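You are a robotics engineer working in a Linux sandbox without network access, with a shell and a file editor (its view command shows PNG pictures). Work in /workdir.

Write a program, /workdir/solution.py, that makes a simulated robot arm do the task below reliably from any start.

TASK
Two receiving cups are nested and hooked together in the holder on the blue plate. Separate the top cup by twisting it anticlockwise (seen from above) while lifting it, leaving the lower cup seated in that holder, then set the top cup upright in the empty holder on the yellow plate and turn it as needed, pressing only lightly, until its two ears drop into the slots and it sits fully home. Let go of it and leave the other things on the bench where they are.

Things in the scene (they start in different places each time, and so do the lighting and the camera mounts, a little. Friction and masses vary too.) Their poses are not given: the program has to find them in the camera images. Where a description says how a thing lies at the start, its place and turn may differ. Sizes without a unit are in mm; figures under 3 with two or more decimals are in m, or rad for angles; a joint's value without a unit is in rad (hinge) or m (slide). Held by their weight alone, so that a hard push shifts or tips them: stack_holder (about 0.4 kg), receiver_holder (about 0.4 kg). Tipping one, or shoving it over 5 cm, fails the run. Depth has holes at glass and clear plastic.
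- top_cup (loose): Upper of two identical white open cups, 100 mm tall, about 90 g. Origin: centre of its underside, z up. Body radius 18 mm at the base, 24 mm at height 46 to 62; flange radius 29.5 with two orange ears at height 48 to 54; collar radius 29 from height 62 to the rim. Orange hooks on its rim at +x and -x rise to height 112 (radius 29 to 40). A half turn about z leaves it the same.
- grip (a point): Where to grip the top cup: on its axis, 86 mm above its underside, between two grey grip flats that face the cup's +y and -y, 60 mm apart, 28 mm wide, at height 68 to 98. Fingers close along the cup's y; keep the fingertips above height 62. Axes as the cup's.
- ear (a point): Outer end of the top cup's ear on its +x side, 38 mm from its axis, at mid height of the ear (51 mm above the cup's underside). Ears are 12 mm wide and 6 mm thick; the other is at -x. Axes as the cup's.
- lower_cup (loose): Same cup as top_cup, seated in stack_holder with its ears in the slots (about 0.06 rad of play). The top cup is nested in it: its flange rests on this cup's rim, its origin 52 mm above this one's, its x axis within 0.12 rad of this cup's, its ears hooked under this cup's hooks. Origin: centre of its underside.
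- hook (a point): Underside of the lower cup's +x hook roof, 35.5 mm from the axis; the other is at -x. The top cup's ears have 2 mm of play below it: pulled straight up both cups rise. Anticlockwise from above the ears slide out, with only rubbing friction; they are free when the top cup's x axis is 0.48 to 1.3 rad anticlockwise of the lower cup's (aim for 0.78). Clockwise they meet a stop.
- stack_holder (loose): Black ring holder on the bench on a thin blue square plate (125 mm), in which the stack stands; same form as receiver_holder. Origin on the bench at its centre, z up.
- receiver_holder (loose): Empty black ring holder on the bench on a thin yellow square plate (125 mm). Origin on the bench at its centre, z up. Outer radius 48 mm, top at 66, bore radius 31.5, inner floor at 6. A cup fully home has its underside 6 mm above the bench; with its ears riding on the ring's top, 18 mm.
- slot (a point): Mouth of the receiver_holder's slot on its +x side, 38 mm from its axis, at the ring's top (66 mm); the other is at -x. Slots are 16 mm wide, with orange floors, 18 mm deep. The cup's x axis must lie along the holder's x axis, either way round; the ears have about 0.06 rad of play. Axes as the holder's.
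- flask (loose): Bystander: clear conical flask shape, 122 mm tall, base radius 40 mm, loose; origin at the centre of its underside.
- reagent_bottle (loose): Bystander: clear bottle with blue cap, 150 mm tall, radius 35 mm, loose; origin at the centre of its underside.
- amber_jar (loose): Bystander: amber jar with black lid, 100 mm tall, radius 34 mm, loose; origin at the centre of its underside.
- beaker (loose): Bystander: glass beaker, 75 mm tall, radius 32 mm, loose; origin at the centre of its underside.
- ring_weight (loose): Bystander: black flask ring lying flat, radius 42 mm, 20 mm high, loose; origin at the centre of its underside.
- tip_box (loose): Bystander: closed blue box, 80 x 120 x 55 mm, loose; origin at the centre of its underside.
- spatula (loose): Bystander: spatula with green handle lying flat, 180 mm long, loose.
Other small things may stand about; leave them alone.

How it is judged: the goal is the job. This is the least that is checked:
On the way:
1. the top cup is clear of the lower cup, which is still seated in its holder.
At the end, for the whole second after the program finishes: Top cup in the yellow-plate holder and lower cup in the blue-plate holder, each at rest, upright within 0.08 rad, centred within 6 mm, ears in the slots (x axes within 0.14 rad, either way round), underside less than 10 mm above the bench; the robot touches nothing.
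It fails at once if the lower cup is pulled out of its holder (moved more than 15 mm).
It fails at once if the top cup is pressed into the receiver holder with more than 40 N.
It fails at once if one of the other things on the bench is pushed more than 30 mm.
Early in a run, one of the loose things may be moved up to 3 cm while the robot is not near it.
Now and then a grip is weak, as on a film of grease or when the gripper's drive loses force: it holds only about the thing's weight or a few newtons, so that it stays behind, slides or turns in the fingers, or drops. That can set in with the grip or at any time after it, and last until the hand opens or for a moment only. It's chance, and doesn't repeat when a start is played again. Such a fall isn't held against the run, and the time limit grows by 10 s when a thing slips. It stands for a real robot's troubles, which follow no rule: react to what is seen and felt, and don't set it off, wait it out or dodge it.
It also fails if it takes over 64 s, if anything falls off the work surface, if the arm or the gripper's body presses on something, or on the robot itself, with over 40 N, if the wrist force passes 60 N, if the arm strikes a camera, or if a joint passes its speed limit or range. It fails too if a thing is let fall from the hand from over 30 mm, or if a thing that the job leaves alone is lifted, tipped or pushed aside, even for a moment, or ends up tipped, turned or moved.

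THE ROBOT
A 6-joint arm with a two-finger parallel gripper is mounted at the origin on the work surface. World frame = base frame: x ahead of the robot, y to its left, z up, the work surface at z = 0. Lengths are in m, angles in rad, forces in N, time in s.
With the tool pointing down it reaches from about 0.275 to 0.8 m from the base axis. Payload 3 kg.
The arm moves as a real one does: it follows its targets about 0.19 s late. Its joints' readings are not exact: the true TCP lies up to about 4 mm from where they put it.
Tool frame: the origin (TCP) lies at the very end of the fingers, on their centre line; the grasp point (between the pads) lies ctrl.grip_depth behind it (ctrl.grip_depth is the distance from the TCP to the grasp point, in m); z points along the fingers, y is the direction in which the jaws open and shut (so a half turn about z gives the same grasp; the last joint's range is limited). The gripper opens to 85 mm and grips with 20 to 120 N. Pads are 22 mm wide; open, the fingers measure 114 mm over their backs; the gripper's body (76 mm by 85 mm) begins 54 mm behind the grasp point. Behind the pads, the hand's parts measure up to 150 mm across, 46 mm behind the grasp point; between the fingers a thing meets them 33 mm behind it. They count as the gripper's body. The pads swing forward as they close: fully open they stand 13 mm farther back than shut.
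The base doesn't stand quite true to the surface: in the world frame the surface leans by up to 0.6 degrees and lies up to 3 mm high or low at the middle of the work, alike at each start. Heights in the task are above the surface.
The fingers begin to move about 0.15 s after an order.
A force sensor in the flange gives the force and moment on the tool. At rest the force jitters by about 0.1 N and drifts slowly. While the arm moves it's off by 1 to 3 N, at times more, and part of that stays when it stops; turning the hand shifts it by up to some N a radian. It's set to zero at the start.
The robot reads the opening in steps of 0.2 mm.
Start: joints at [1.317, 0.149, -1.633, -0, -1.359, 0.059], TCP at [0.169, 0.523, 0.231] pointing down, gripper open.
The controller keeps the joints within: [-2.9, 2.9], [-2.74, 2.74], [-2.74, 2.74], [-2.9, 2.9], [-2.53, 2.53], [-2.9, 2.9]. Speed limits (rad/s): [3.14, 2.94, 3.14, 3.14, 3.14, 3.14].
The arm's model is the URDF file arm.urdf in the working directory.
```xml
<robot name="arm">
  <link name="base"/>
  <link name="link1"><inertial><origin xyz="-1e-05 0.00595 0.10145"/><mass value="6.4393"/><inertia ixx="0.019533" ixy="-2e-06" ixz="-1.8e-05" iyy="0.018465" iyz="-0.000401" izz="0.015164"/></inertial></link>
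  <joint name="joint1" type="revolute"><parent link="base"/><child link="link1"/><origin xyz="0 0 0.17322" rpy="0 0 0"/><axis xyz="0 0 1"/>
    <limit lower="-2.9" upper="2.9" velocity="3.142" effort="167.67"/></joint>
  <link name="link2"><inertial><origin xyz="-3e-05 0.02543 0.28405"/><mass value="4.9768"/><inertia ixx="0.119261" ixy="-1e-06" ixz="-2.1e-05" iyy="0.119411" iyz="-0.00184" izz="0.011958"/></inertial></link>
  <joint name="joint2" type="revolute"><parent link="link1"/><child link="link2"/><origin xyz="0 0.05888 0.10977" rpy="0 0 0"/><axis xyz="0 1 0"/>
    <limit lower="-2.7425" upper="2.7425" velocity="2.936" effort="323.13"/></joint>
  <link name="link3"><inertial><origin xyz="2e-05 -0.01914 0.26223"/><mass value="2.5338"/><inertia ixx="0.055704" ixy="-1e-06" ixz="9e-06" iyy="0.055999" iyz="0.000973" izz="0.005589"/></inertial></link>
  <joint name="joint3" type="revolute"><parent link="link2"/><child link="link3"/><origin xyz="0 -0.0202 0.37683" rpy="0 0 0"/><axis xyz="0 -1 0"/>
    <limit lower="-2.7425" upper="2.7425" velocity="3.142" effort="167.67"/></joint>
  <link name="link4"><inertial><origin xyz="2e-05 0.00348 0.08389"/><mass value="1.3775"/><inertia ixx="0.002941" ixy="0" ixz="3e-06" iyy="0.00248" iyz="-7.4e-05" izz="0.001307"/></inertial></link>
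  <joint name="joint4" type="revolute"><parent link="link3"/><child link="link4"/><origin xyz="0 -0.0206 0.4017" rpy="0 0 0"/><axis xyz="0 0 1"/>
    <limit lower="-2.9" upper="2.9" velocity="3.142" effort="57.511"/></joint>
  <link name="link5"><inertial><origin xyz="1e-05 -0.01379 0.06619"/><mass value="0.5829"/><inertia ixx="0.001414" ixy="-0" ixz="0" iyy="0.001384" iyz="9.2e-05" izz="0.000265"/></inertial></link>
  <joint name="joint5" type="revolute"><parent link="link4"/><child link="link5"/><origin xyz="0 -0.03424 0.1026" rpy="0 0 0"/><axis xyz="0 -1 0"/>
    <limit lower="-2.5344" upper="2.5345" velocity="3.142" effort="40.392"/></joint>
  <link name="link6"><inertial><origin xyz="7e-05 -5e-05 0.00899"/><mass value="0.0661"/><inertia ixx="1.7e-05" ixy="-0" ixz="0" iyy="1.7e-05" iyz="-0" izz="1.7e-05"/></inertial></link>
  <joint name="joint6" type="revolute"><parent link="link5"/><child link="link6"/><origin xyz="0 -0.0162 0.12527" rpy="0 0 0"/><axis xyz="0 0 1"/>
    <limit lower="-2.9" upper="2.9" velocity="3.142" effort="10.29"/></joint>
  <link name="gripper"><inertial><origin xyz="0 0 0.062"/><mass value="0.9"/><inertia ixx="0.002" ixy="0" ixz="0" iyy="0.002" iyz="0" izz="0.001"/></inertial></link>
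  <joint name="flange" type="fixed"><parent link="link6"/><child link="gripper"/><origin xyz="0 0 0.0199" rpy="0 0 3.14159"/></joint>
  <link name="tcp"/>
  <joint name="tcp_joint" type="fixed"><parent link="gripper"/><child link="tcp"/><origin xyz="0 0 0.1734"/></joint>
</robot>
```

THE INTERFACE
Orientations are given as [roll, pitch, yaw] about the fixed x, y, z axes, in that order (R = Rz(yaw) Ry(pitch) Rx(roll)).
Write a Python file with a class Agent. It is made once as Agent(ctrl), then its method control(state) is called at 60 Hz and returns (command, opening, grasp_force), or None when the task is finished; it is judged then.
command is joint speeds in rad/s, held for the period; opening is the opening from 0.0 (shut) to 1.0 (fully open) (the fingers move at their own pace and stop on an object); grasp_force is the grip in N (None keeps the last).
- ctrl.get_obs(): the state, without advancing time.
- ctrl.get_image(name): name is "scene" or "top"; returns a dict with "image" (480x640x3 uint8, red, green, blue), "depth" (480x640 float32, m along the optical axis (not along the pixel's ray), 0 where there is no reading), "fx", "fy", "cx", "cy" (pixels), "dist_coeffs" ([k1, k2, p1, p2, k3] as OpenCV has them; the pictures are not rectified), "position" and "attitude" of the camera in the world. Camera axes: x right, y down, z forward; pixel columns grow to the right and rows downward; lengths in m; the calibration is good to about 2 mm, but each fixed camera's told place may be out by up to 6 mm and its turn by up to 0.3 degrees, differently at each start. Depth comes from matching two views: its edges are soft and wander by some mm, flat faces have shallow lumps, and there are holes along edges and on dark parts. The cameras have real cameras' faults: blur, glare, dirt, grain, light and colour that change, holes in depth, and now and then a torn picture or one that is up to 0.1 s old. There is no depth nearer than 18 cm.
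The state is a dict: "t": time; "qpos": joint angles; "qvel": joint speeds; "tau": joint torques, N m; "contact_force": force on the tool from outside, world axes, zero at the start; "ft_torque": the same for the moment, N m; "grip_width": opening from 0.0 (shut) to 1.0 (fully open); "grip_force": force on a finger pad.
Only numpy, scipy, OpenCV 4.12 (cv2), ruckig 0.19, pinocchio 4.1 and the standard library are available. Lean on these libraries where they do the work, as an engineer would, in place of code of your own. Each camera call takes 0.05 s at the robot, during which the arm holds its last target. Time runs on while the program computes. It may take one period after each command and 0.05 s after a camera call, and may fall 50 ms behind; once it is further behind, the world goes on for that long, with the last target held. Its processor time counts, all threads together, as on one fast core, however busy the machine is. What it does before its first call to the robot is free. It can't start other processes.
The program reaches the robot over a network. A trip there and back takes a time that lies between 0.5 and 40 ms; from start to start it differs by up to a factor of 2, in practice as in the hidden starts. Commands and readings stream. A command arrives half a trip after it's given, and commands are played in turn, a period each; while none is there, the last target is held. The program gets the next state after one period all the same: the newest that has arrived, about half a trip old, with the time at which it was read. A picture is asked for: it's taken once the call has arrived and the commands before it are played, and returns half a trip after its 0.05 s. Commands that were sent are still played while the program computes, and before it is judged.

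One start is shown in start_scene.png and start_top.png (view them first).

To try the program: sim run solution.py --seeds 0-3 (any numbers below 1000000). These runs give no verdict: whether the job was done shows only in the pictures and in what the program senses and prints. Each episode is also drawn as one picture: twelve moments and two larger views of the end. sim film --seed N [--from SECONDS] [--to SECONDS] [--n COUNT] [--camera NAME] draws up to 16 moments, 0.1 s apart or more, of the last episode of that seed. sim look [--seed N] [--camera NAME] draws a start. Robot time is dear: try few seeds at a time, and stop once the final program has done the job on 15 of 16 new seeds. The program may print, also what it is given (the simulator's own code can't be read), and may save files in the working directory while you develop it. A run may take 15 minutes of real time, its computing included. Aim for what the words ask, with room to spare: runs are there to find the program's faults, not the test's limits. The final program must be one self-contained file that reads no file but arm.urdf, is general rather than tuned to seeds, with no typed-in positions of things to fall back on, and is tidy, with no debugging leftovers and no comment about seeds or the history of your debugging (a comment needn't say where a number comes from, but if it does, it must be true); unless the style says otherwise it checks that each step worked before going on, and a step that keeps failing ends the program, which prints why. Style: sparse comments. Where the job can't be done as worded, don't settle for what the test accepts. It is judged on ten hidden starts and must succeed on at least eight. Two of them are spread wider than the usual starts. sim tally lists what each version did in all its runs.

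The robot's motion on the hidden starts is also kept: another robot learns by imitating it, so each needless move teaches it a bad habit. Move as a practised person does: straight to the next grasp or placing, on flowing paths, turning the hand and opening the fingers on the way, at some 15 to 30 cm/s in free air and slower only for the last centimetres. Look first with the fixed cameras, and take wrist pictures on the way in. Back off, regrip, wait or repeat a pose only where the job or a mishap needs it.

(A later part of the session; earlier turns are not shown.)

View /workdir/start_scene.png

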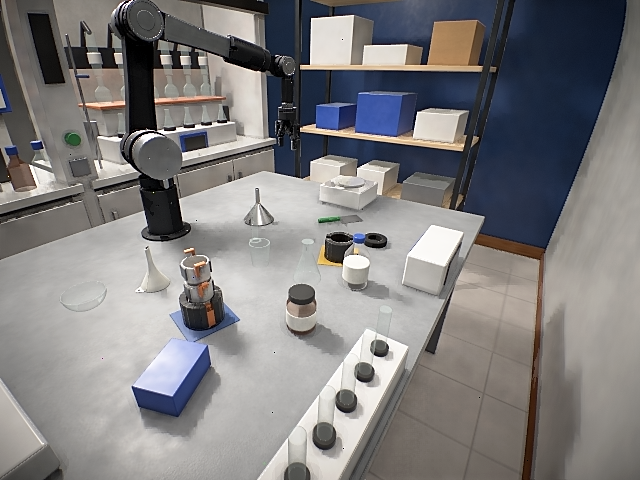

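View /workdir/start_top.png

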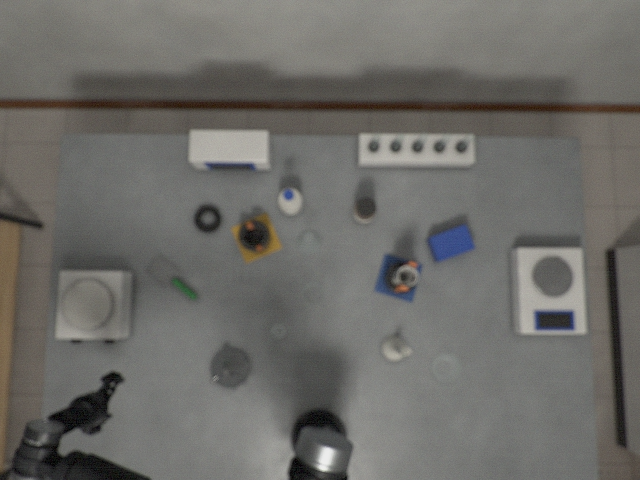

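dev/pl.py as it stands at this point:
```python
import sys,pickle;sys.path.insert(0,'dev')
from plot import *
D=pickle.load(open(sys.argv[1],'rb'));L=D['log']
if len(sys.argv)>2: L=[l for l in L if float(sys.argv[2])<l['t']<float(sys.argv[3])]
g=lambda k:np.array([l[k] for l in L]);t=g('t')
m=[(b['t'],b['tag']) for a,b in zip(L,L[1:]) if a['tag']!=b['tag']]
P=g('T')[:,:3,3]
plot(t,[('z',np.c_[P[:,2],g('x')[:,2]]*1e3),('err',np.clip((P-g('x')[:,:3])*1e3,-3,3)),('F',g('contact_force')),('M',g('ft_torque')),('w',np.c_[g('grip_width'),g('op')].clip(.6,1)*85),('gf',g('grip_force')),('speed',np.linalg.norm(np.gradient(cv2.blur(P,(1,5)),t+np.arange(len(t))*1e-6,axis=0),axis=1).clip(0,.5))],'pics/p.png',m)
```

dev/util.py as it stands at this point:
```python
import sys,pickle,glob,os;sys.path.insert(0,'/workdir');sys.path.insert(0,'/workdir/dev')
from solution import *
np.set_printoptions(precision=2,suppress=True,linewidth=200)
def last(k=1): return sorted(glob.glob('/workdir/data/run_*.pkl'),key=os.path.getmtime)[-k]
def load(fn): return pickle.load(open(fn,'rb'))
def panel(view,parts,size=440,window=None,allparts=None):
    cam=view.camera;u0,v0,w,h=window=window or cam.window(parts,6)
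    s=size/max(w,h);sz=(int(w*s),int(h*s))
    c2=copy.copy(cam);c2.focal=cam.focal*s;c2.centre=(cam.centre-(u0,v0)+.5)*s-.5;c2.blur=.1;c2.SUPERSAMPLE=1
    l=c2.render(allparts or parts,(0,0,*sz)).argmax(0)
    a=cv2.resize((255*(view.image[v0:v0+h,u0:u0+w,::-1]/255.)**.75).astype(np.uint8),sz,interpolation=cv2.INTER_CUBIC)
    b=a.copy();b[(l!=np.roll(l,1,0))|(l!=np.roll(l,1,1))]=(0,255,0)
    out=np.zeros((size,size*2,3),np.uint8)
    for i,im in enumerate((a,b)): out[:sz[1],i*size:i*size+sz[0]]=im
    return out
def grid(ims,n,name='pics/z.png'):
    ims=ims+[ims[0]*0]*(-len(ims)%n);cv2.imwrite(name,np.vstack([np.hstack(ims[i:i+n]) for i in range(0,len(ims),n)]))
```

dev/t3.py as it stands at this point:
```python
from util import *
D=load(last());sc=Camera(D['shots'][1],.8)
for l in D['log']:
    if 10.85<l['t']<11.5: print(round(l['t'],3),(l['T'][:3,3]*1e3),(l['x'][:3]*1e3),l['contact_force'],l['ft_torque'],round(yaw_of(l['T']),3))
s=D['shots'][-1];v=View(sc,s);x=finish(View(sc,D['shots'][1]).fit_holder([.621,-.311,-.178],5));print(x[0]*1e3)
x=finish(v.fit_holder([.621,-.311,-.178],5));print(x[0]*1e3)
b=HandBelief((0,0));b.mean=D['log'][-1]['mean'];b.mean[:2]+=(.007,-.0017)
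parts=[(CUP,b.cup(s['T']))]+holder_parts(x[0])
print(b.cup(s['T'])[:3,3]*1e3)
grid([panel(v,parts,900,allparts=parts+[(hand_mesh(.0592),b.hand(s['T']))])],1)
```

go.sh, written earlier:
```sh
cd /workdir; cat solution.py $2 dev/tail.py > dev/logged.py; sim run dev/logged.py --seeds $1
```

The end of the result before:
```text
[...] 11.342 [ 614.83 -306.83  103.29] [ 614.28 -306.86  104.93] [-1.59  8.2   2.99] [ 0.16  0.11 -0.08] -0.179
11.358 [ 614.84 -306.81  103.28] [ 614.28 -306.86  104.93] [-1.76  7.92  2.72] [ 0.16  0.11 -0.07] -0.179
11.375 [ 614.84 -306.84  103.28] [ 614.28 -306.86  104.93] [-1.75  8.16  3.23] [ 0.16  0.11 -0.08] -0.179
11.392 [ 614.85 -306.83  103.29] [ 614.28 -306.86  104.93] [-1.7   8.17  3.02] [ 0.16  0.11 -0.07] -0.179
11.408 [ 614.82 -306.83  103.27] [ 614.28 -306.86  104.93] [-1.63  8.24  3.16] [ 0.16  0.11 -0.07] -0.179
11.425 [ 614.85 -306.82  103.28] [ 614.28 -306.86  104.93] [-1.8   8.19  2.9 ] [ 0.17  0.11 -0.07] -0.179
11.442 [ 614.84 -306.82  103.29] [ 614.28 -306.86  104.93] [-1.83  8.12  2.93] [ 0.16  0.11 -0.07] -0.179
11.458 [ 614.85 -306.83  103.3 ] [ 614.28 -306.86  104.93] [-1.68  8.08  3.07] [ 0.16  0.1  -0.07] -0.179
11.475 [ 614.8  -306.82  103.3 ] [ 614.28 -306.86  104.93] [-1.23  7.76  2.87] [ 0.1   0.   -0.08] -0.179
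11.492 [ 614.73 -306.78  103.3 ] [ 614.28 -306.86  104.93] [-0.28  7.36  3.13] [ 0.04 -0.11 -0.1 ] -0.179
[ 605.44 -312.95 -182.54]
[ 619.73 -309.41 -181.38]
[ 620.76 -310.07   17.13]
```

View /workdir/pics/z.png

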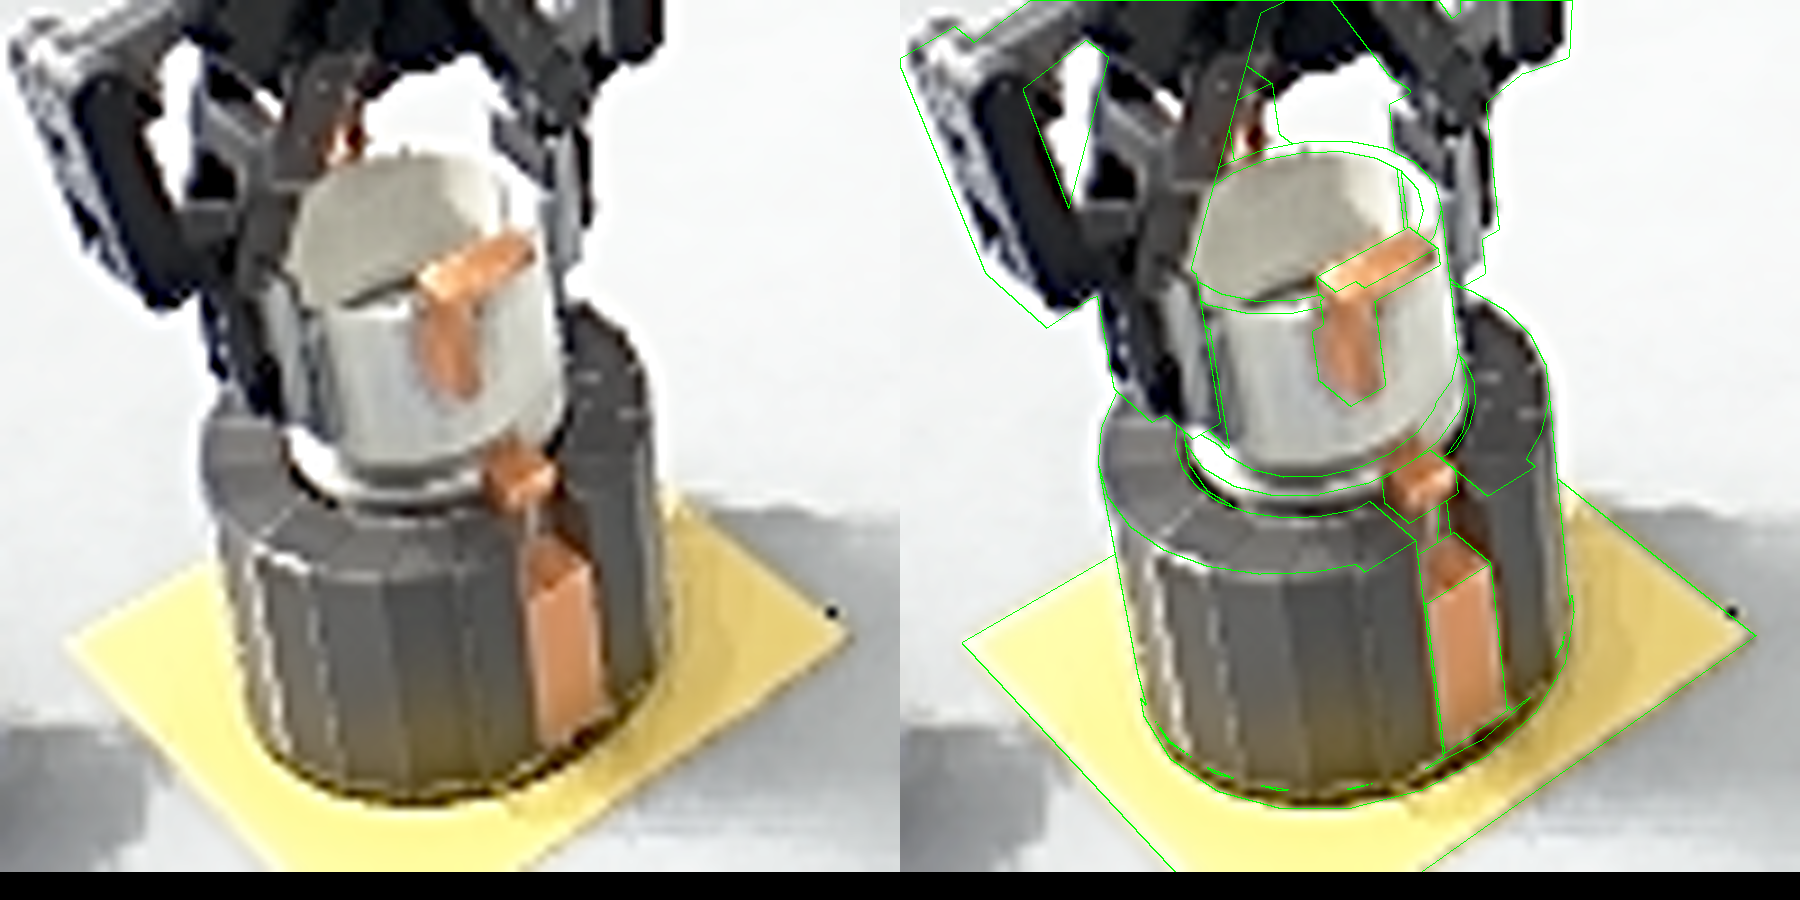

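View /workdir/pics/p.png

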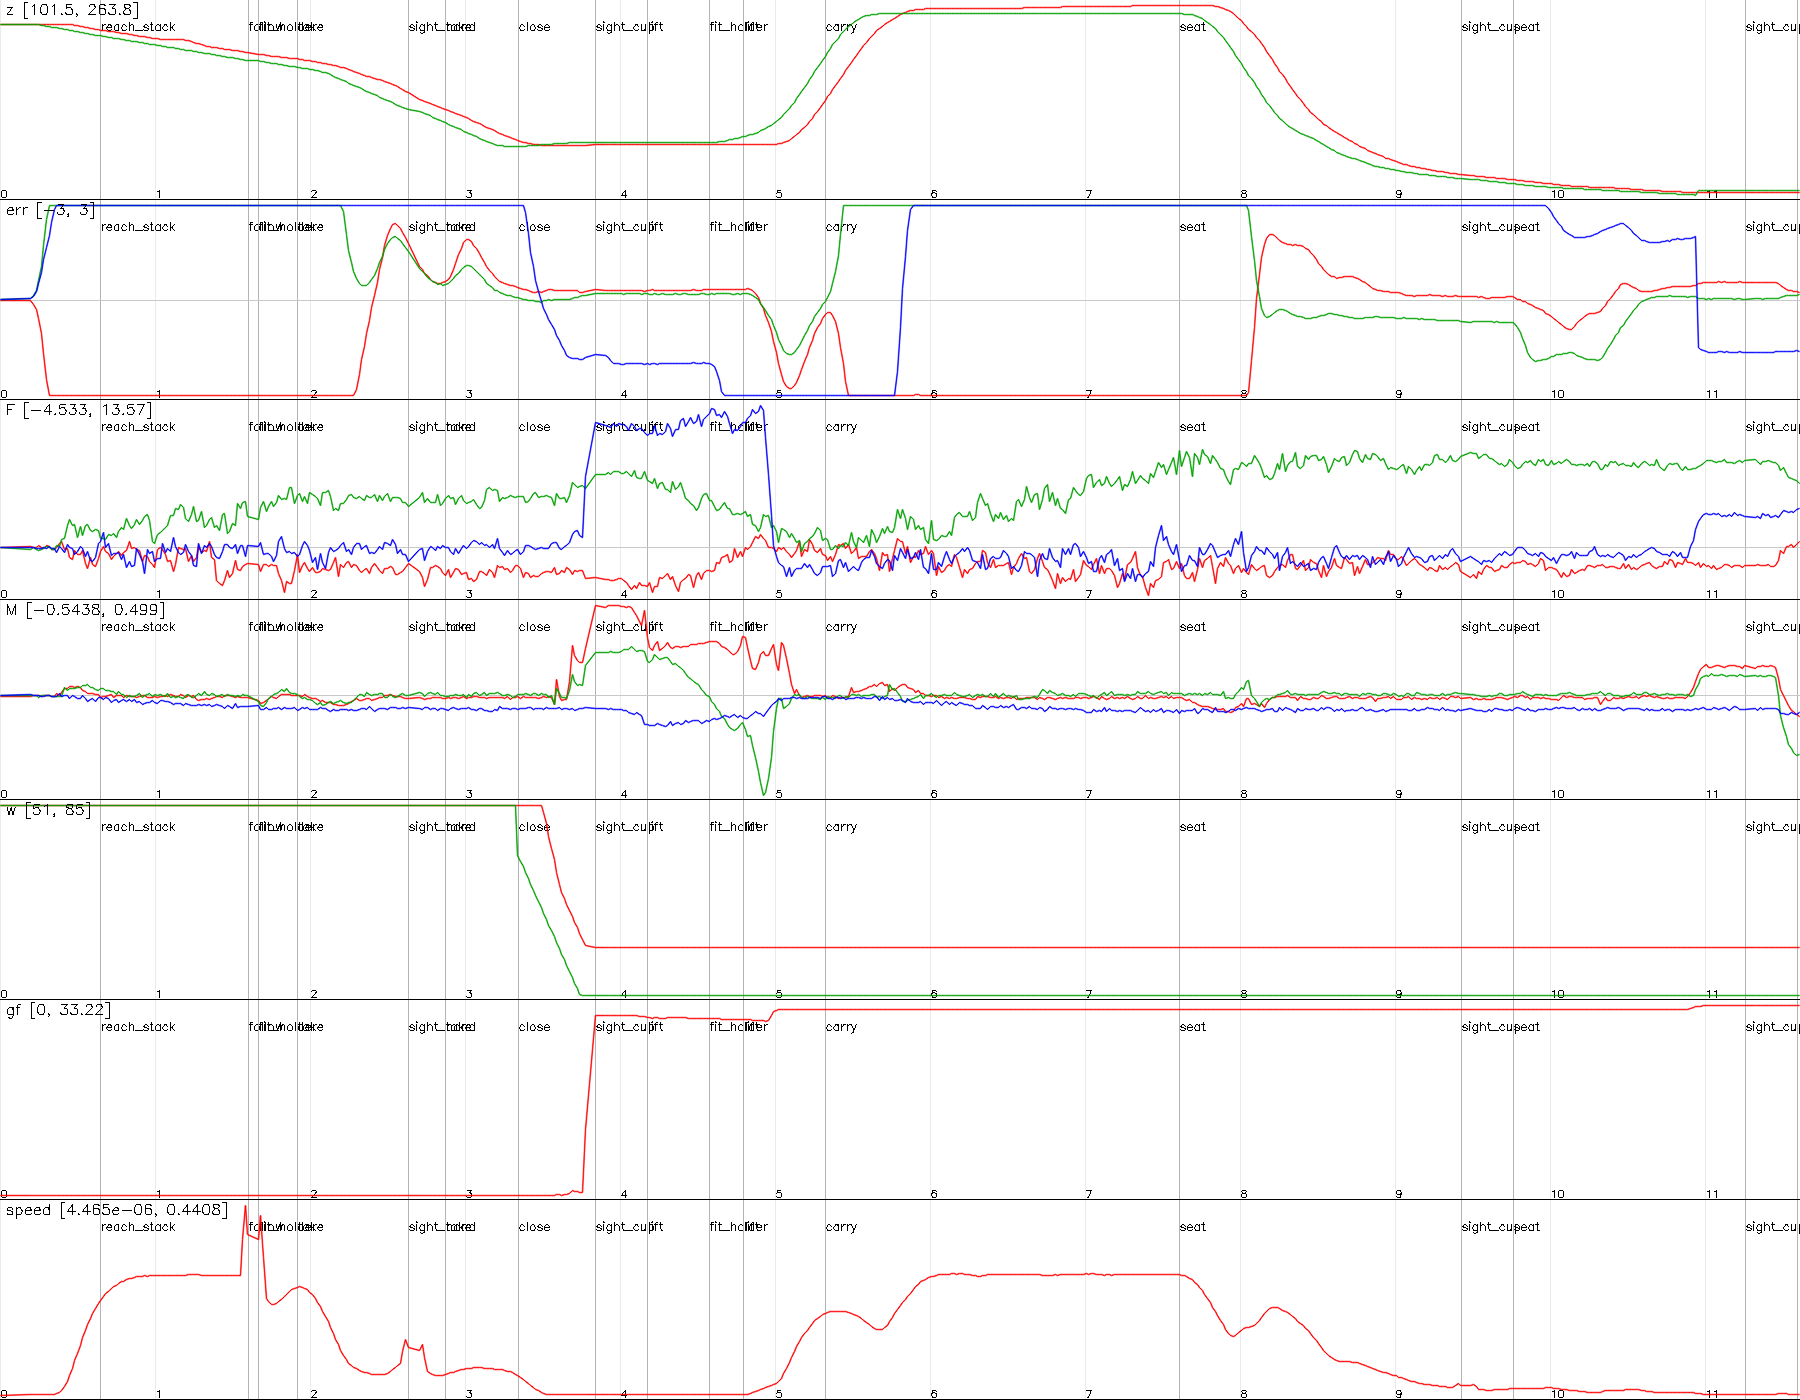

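```bash
cd /workdir; cat > dev/probe.py <<'E'


_P=Agent
class Agent(_P):
    def feel(self):
        if self.feeling:
            push = self.forces[-1][2] - self.base if hasattr(self,'base') else 0
            if push > 8:
                self.feeling, self.touch = False, self.told
                self.arm.z.jump(self.told[2, 3] + 1.5 * MM)
    def avg(self,n):
        W=[]
        for _ in range(n):
            W.append(np.r_[self.state['contact_force'],self.state['ft_torque']]);yield
        return np.mean(W,0)
    def seat(self):
        ground = self.told_height(0.0)
        self.arm.z.go(ground + 24*MM, lambda z: np.interp(z - ground, (.03,.11), (.03,.2)))
        yield from self.until(lambda: self.arm.done)
        yield from self.until(lambda: False,.4)
        yield from self.sight_cup(self.receiver)
        c,s=np.cos(self.receiver.x[2]),np.sin(self.receiver.x[2]);R=np.array([[c,-s],[s,c]])
        for dx,dy,da in [(0,0,0),(-1,0,0),(-2,0,0),(-3.5,0,0),(0,-1,0),(0,-2,0),(0,-3.5,0),(1,0,0),(2,0,0),(3.5,0,0),(0,1,0),(0,2,0),(0,3.5,0),(0,0,.04),(0,0,-.04),(0,0,.09),(0,0,0)]:
            if self.state['t']>58: break
            self.aim_cup(0.03,(*(R@(dx,dy)*MM),da))
            self.arm.z.go(ground+13.5*MM,lambda z: np.interp(z - ground, (.02,.022), (.007,.01)))
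            yield from self.until(lambda: self.told[2,3]<ground+20.8*MM)
            w0=yield from self.avg(12)
            self.base=w0[2];self.feeling,self.touch=True,None
            yield from self.until(lambda: self.touch is not None or self.told[2,3]<ground+15.5*MM,2)
            self.feeling=False
            yield from self.avg(4)
            w=(yield from self.avg(10))-w0
            cup=self.belief.cup(self.told)
            print('try',dx,dy,da,'at',(R.T@(cup[:2,3]-self.receiver.x[:2])*1e3).round(1),'z %.1f'%(cup[2,3]*1e3),'BLOCK' if self.touch is not None else 'in','F',(R.T@w[:2]).round(2),w[2].round(1),'M',(R.T@w[3:5]).round(3),w[5].round(3))
            yield from self.look(self.receiver)
            self.arm.z.go(ground+26*MM,.05)
            yield from self.until(lambda: self.told[2,3]>ground+20*MM)
        raise Failure('probe over')
E
bash dev/go.sh 8-8 dev/probe.py | grep -v touch
```

```text
seed 8: ran (60.49 s, 0.23 s of it while the program computed)
  peaks (forces smoothed over 0.04 s; joint_speed as a share of its limit): {'wrist_N': 25.96, 'joint_speed': 0.4}
  printed:
      t 2.88 inn [1.8 0.6] sd [0.9 3.7] -> [-1.8  3.8  0.1  0.   0.   0. ]
      t 3.77 inn [-0.2] sd [0.2] -> [-1.8  3.8  0.  -0.  -0.2  0. ]
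      t 4.17 inn [ 0.1 -2.4 -1.4 -3.9  3.4] sd [ 0.8  1.7  0.9  1.2 33.6] -> [ 0.5 -0.8 -0.4 -1.   0.2  1.3]
      t 10.03 inn [-1.3  0.5 -0.9 -0.3 -4.9] sd [ 0.7  1.5  0.5  0.7 25.6] -> [ 0.1 -1.8 -0.1 -0.7 -0.1  0.4]
    try 0 0 0 at [ 0.4 -0.1] z 14.2 in F [ 0.62 -0.92] -0.6 M [-0.158 -0.115] 0.003
    try -1 0 0 at [-0.5  0.1] z 14.2 in F [-0.16  0.75] -0.3 M [0.004 0.011] -0.013
    try -2 0 0 at [-1.4  0.4] z 14.3 in F [0.08 0.09] 1.0 M [0.009 0.02 ] -0.001
    try -3.5 0 0 at [-3.1 -0.2] z 14.3 in F [-0.47 -0.08] 0.3 M [0.007 0.016] 0.0
    try 0 -1 0 at [ 2.4 -1.5] z 18.9 BLOCK F [-2.36  1.01] 14.0 M [-0.044  0.414] -0.024
    try 0 -2 0 at [ 2.4 -2. ] z 18.7 BLOCK F [-7.18  3.22] 15.4 M [0.229 1.426] -0.095
    try 0 -3.5 0 at [ 1.4 -3.1] z 18.8 BLOCK F [-7.01  3.33] 16.6 M [0.276 1.388] -0.111
    try 1 0 0 at [ 1.7 -3.8] z 18.9 BLOCK F [-7.01  2.71] 14.1 M [0.277 1.456] -0.129
    Stopped: probe over.
      /workdir/data/run_218777380.pkl stack [0.525 0.297 0.353 0.371] recv [ 0.614 -0.309 -0.178] bias [ 6.5 -6. ] [ 7.  -1.7] match 0.79 1.11 cpu>16ms 20
seed 8 drawn, picture: /workdir/pics/film_23_8.png
1 run
```

```bash
cd /workdir; python3 dev/pl.py $(ls -t data/run_*|head -1) 9 32; cat > dev/t3.py <<'E'
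from util import *
D=load(last());sc=Camera(D['shots'][1],.8)
b=HandBelief((0,0));b.mean=D['log'][-1]['mean'];b.mean[:2]+=(.007,-.0017)
for s in D['shots']:
  if s['name']=='scene' and s['t']>2:
    v=View(sc,s);ar=[(CUP,b.cup(s['T'])),(hand_mesh(.0592),b.hand(s['T']))]
    x=finish(v.fit_holder([.621,-.311,-.178],5,ar));print(round(s['t'],1),x[0]*1e3,b.cup(s['T'])[:3,3]*1e3)
E
python3 dev/t3.py
```

View /workdir/pics/p.png

```text
2.6 [ 620.38 -309.91 -182.27] [536.56 291.77 102.7 ]
3.8 [ 620.36 -309.89 -181.9 ] [533.23 289.48  58.07]
9.7 [ 619.87 -309.57 -182.55] [ 620.63 -312.26   24.85]
11.7 [ 619.54 -308.92 -180.58] [ 620.93 -310.57   14.16]
14.1 [ 616.6  -306.81 -180.42] [ 620.03 -310.16   14.23]
16.6 [ 616.01 -306.59 -181.2 ] [ 619.18 -309.76   14.26]
19.1 [ 614.59 -306.32 -183.  ] [ 617.43 -310.01   14.26]
21.4 [ 613.41 -306.08 -185.11] [ 622.61 -312.32   18.89]
31.4 [ 613.26 -306.23 -187.71] [ 622.59 -312.78   18.69]
41.1 [ 613.22 -306.2  -187.38] [ 621.36 -313.69   18.76]
51.0 [ 613.29 -306.29 -187.28] [ 621.57 -314.39   18.85]
```

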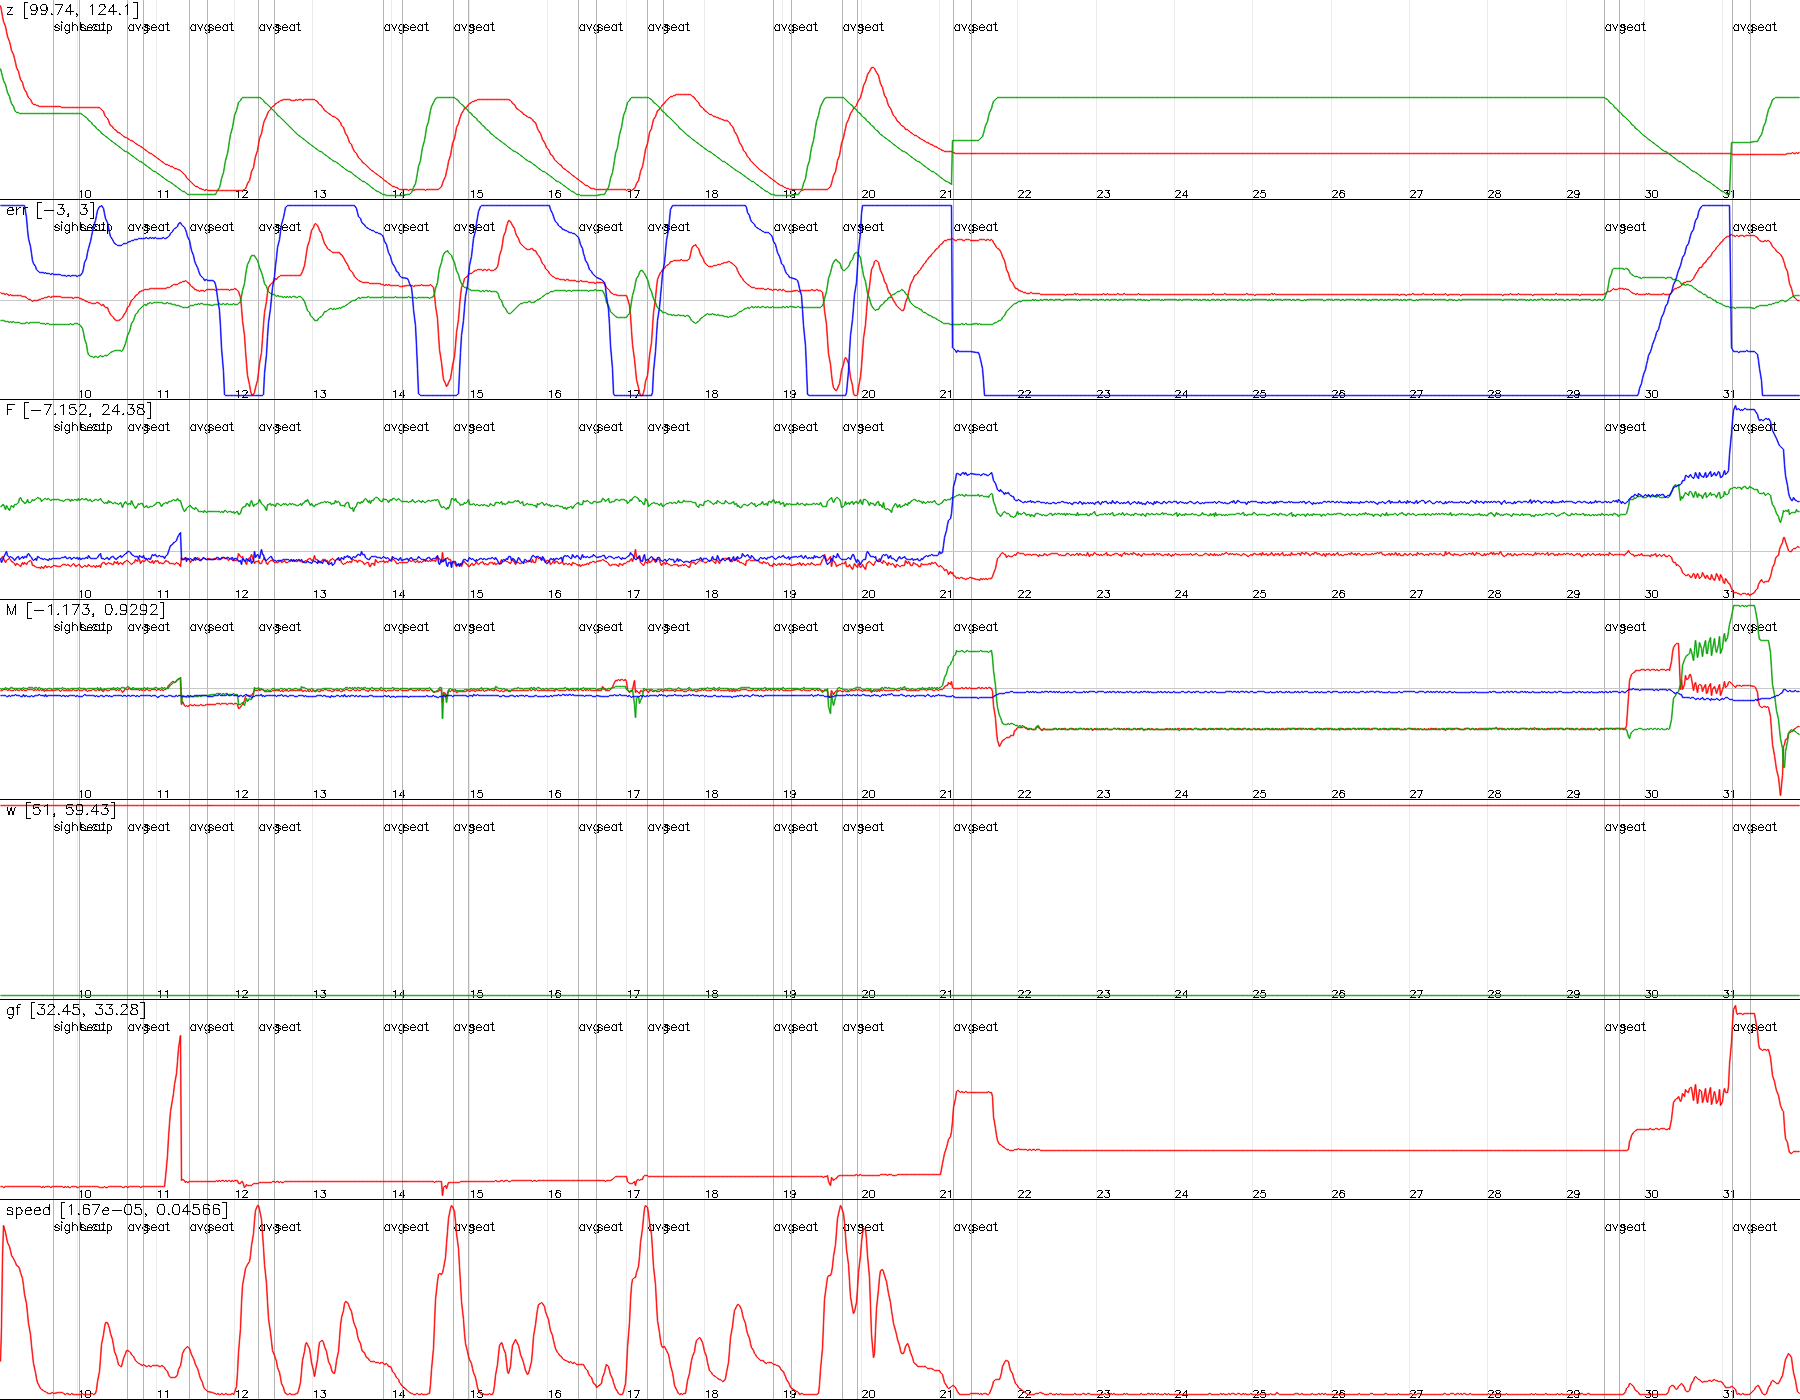

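```bash
cd /workdir; cat > dev/t3.py <<'E'
from util import *
D=load(last());sc=Camera(D['shots'][1],.8);ims=[]
b=HandBelief((0,0));b.mean=D['log'][-1]['mean'];b.mean[:2]+=(.007,-.0017);HM=hand_mesh(.0592)
for s in D['shots']:
  if s['name']=='scene' and 9<s['t']<32:
    v=View(sc,s);hand=b.hand(s['T']);grip=b.cup(s['T'])@pose((0,0,.086));A=sc.across(grip[:3,3])
    ar=[(CUP,b.cup(s['T'])),(HM,hand)]
    x=finish(v.fit_holder([.621,-.311,-.178],5,ar))[0]
    def build(y): return [(HM,pose(y[:2]@A)@hand@pose(yaw=y[5])),(CUP,pose((*y[2:4],0))@grip@pose(pitch=y[4],yaw=y[5],roll=y[6])@pose((0,0,-.086)))]
    y=np.zeros(7)
    for i in range(2):
        y,_=finish(v.fit(build,y,[.001]*4+[.025]*3,[.005]*4+[.1]*3,holder_parts(x)))
        x=finish(v.fit_holder(x,2,build(y)))[0]
    print(round(s['t'],1),x*1e3,y*1e3,(apply(build(y)[1][1],np.array([0,0,.048]))[:2]-x[:2])*1e3)
    ims.append(panel(v,holder_parts(x)+build(y)[1:],450,(165,290,110,100) if False else sc.window(holder_parts([.621,-.311,-.178,0]),0),allparts=holder_parts(x)+build(y)))
grid(ims,2)
E
python3 dev/t3.py
```

View /workdir/pics/z.png

```text
9.7 [ 619.91 -309.58 -184.18] [-0.29  0.22 -0.68 -0.58  9.98 37.14 45.71] [-0.18 -1.46]
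11.7 [ 619.57 -308.94 -181.65] [-0.45  0.34 -1.06 -0.06 -5.87 35.32 24.33] [ 0.61 -0.77]
14.1 [ 616.63 -306.8  -181.38] [ -0.43   0.31  -0.63  -0.11 -11.53  33.52  21.95] [ 3.28 -2.69]
16.6 [ 616.05 -306.55 -182.69] [-0.42  0.36 -0.77 -0.09 -7.56 33.88 25.32] [ 2.75 -2.36]
19.1 [ 614.69 -306.36 -184.98] [-0.37  0.12 -0.26 -0.5  -3.65 34.33 15.58] [ 2.66 -3.57]
21.4 [ 613.35 -306.   -183.75] [-0.39  0.26 -1.94  0.72 13.99 36.66 31.82] [ 6.76 -4.23]
31.4 [ 613.18 -306.17 -186.14] [-0.39  0.37 -1.7   0.32  7.52 36.51 39.4 ] [ 7.42 -4.67]
```

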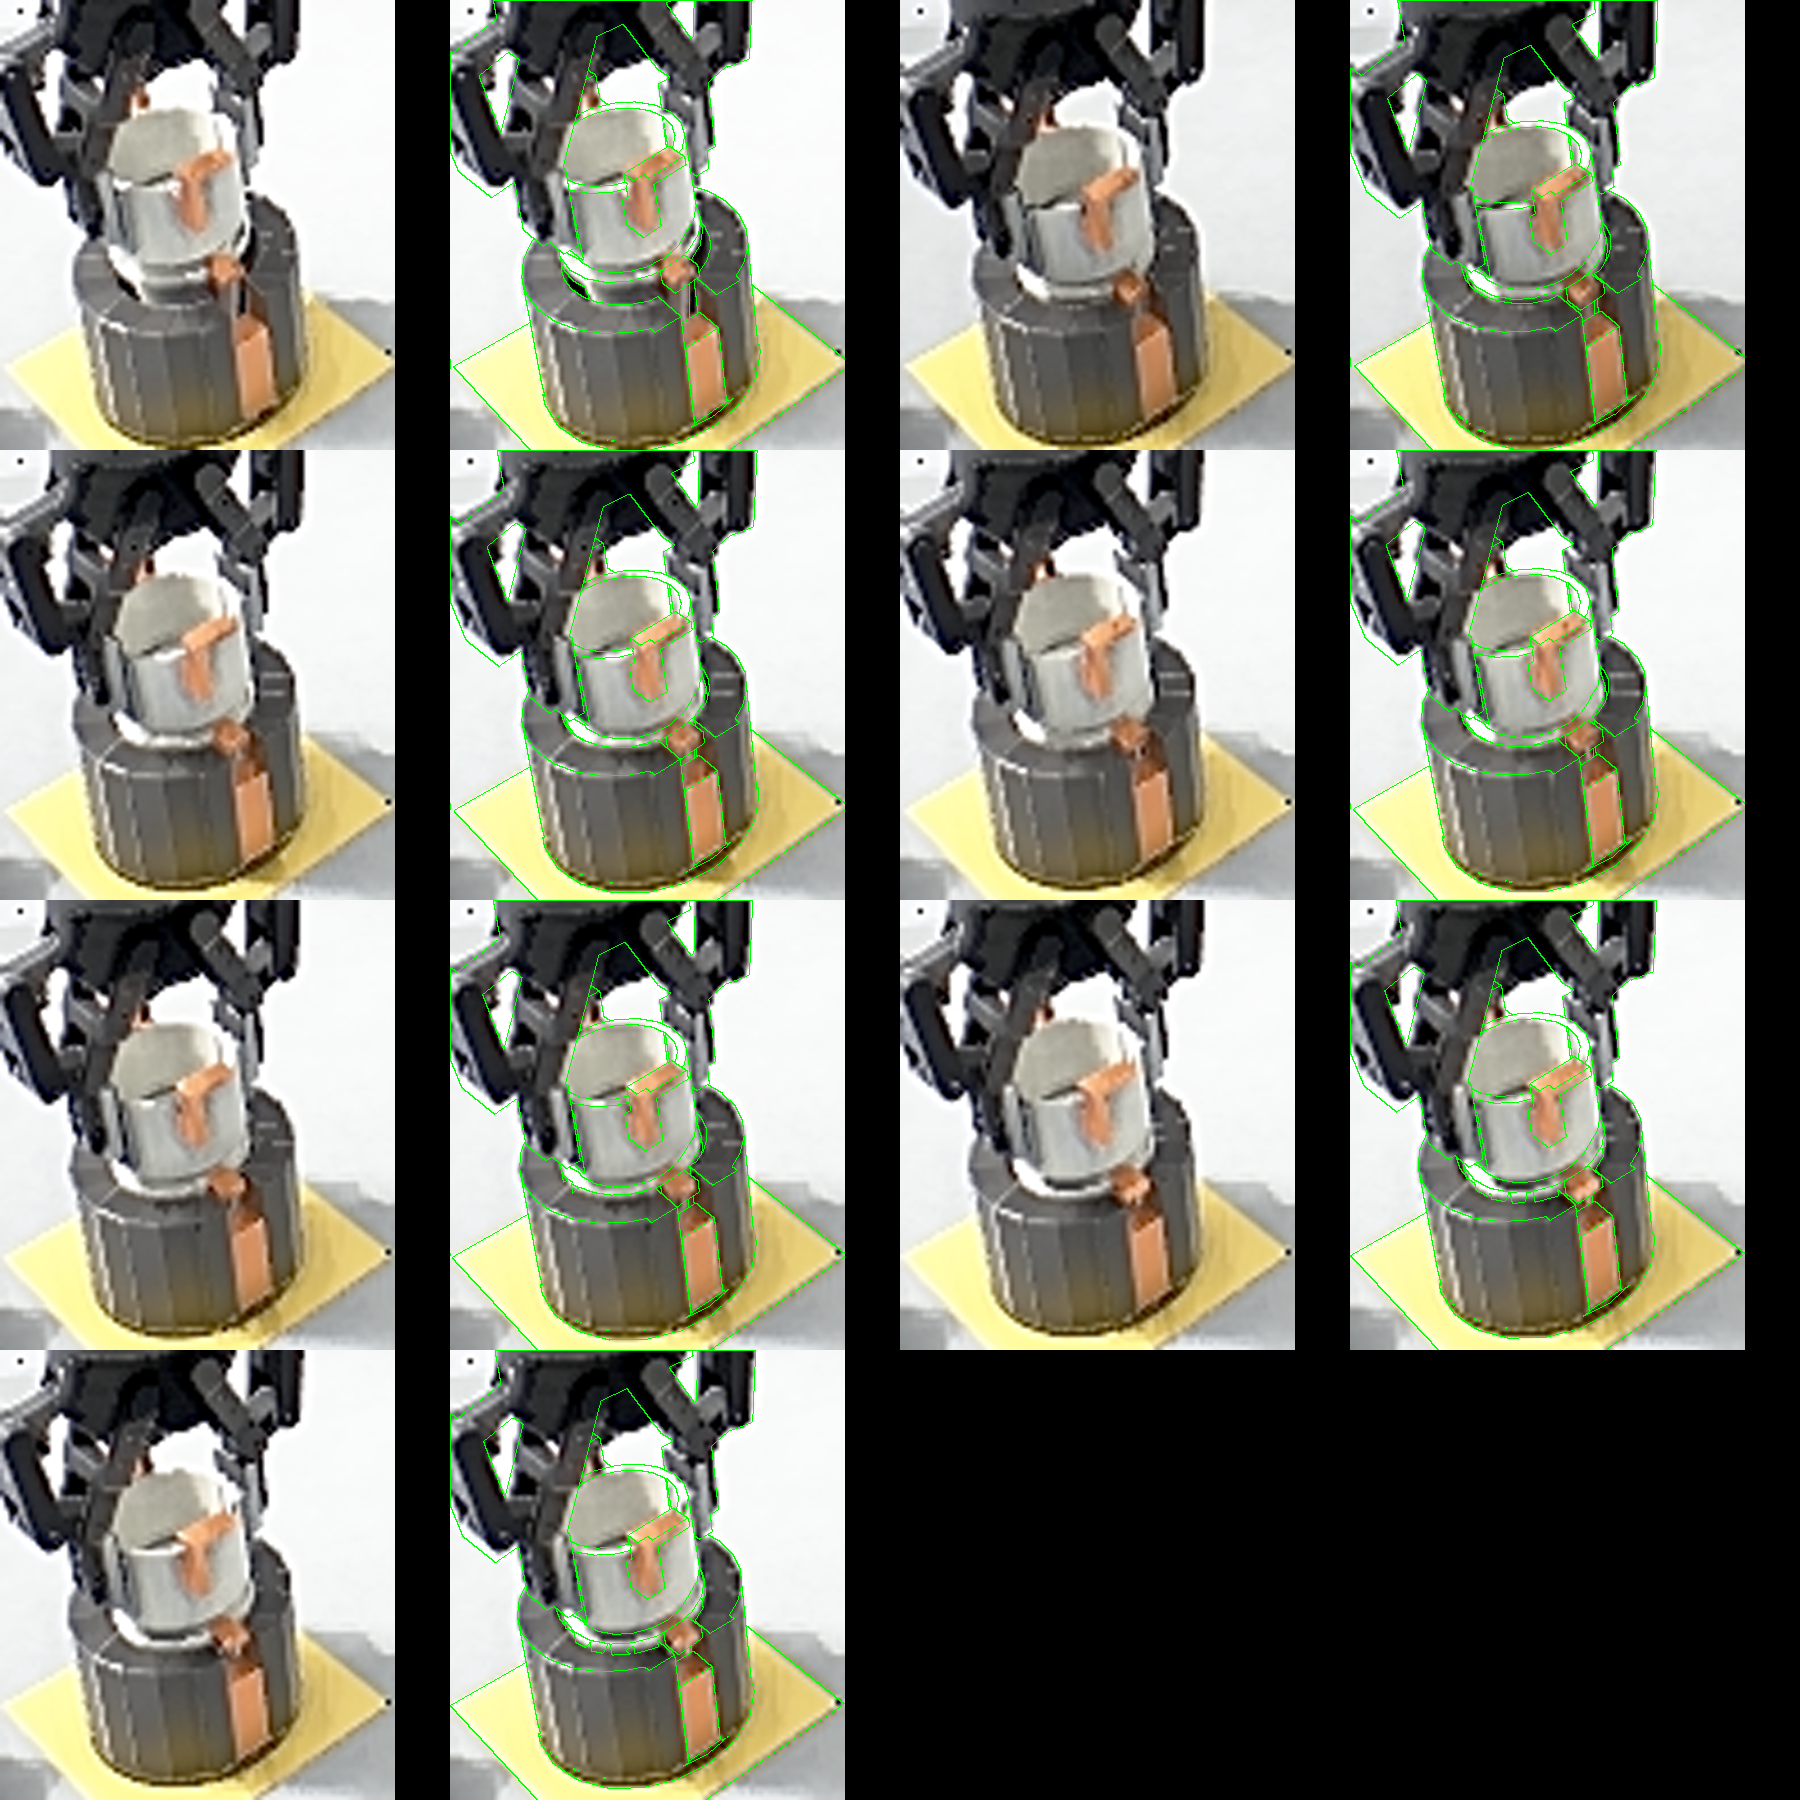

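```bash
cd /workdir; cat > dev/t4.py <<'E'
from util import *
from multiprocessing import Pool
RES=load('data/res.pkl')
def one(k):
    s=load('data/snap_%02d.pkl'%k);sc=Camera(s['fr'][1],.8);v=View(sc,s['fr'][1]);tp=Camera(s['fr'][0],1.65);vt=View(tp,s['fr'][0])
    x=finish(v.fit_holder(RES[k][0][1],3))[0]
    h=finish(v.fit(holder_parts,x[:3],[.001,.001,.03],[.02,.02,.3],holder_parts(x)[1:]))[0]
    c=pose((*h[:2],NESTED),x[3]);A=sc.across(c[:3,3]+(0,0,.08))
    y=finish(v.fit(lambda y:[(SEATED_CUP,pose(y[:2]@A)@c@pose(yaw=y[2]))],np.zeros(3),[.001,.001,.03],[.005,.005,.1],holder_parts(np.r_[h,0])[:2]))[0]
    r=finish(v.fit_holder(RES[k][1][1],3))[0]
    xt=finish(vt.fit_holder(RES[k][0][0],3))[0];rt=finish(vt.fit_holder(RES[k][1][0],3))[0]
    d=np.array([-A[0,1],A[0,0]]);B=np.array([A[0,:2],d])
    return np.r_[h[1],y,B@(x[:2]-h[:2]),x[:3]-xt[:3],r-rt,B@((x-xt)[:2]-(r-rt)[:2])]*1e3
R=np.array(Pool(4).map(one,range(16)));print('y  cup side,up,yaw | stack-holder side,along | scene-top stack | recv | diff');print(R.round(1));print(R.mean(0).round(1));print(R.std(0).round(1))
E
python3 dev/t4.py
```

```text
y  cup side,up,yaw | stack-holder side,along | scene-top stack | recv | diff
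[[ 134.7    1.1   -0.8  -12.     0.4   -0.7   -2.1   -8.5   -0.6   -3.5   -6.7    4.7    0.1   -2.3]
 [-138.4   -0.    -0.7   -1.2    0.1   -0.5    4.1   -6.9    9.1    3.8   -4.8  -33.6   -1.3   -1.7]
 [ 157.2    1.1    1.   -16.3    0.4    0.9   -6.1   -1.1    4.5   -5.6   -1.2    1.4   -0.4    0.3]
 [-118.     0.5   -0.1  -11.9    0.2    0.1   -1.5    0.3    2.    -2.     0.2   19.3    0.5   -0.2]
 [ 283.9   -0.1   -0.1    0.4   -0.1   -0.5   -5.7    2.6   33.5   -2.7   -2.9    6.3   -0.4    6.2]
 [-108.8    0.5   -0.8   -6.     0.3   -0.5    5.6   -5.1    6.8    0.6   -6.    -3.9    4.1   -2.9]
 [ 301.2   -0.    -0.1   -9.3   -0.2    0.1    1.6   -6.9  -14.9    2.4   -3.9   -5.1   -1.9   -2.4]
 [-209.8    0.6   -0.5   -9.2    0.4    0.     6.8   -0.1   -2.5    9.3   -0.6  -18.8   -1.2    2.2]
 [ 291.    -0.5   -2.4   -0.5   -0.3   -1.5    6.9   -7.2    5.6    7.    -1.2   -4.2   -2.8   -5.3]
 [-121.2   -0.1    0.     2.2    0.1    0.1  -10.5   -3.3    9.1  -12.1   -2.2    9.3    0.5   -1.9]
 [ 234.5    0.2   -0.4    1.4    0.2   -0.3    1.3    4.8   -8.1    1.6    5.7   10.1   -0.6   -0.7]
 [ 282.7    0.1   -0.3   -3.4    0.1   -0.4    1.7   -5.6   -0.9    1.6   -7.3    8.4    1.1    1.3]
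 [-118.2    0.9    0.4   -5.4    0.3    0.3   -0.     1.6   -6.6   -1.1    1.3    5.6    0.9   -0.6]
 [-123.8    0.5   -0.6   -5.6    0.3   -0.4   -1.3   -4.7    3.2   -2.4   -4.9    2.2    1.    -0.7]
 [-262.8    0.7    0.7   -7.6    0.3    0.2    1.2   -7.5   -9.1    2.9   -4.7    7.4   -3.2   -0.1]
 [ 314.4    1.    -0.5   -8.9    0.4   -0.1   -2.2   -6.     4.8   -4.8   -4.9   -7.7    1.8   -2.2]]
[49.9  0.4 -0.3 -5.8  0.2 -0.2  0.  -3.4  2.2 -0.3 -2.8  0.1 -0.1 -0.7]
[208.4   0.5   0.7   5.2   0.2   0.5   4.6   4.   10.5   5.    3.3  12.2   1.8   2.5]
```

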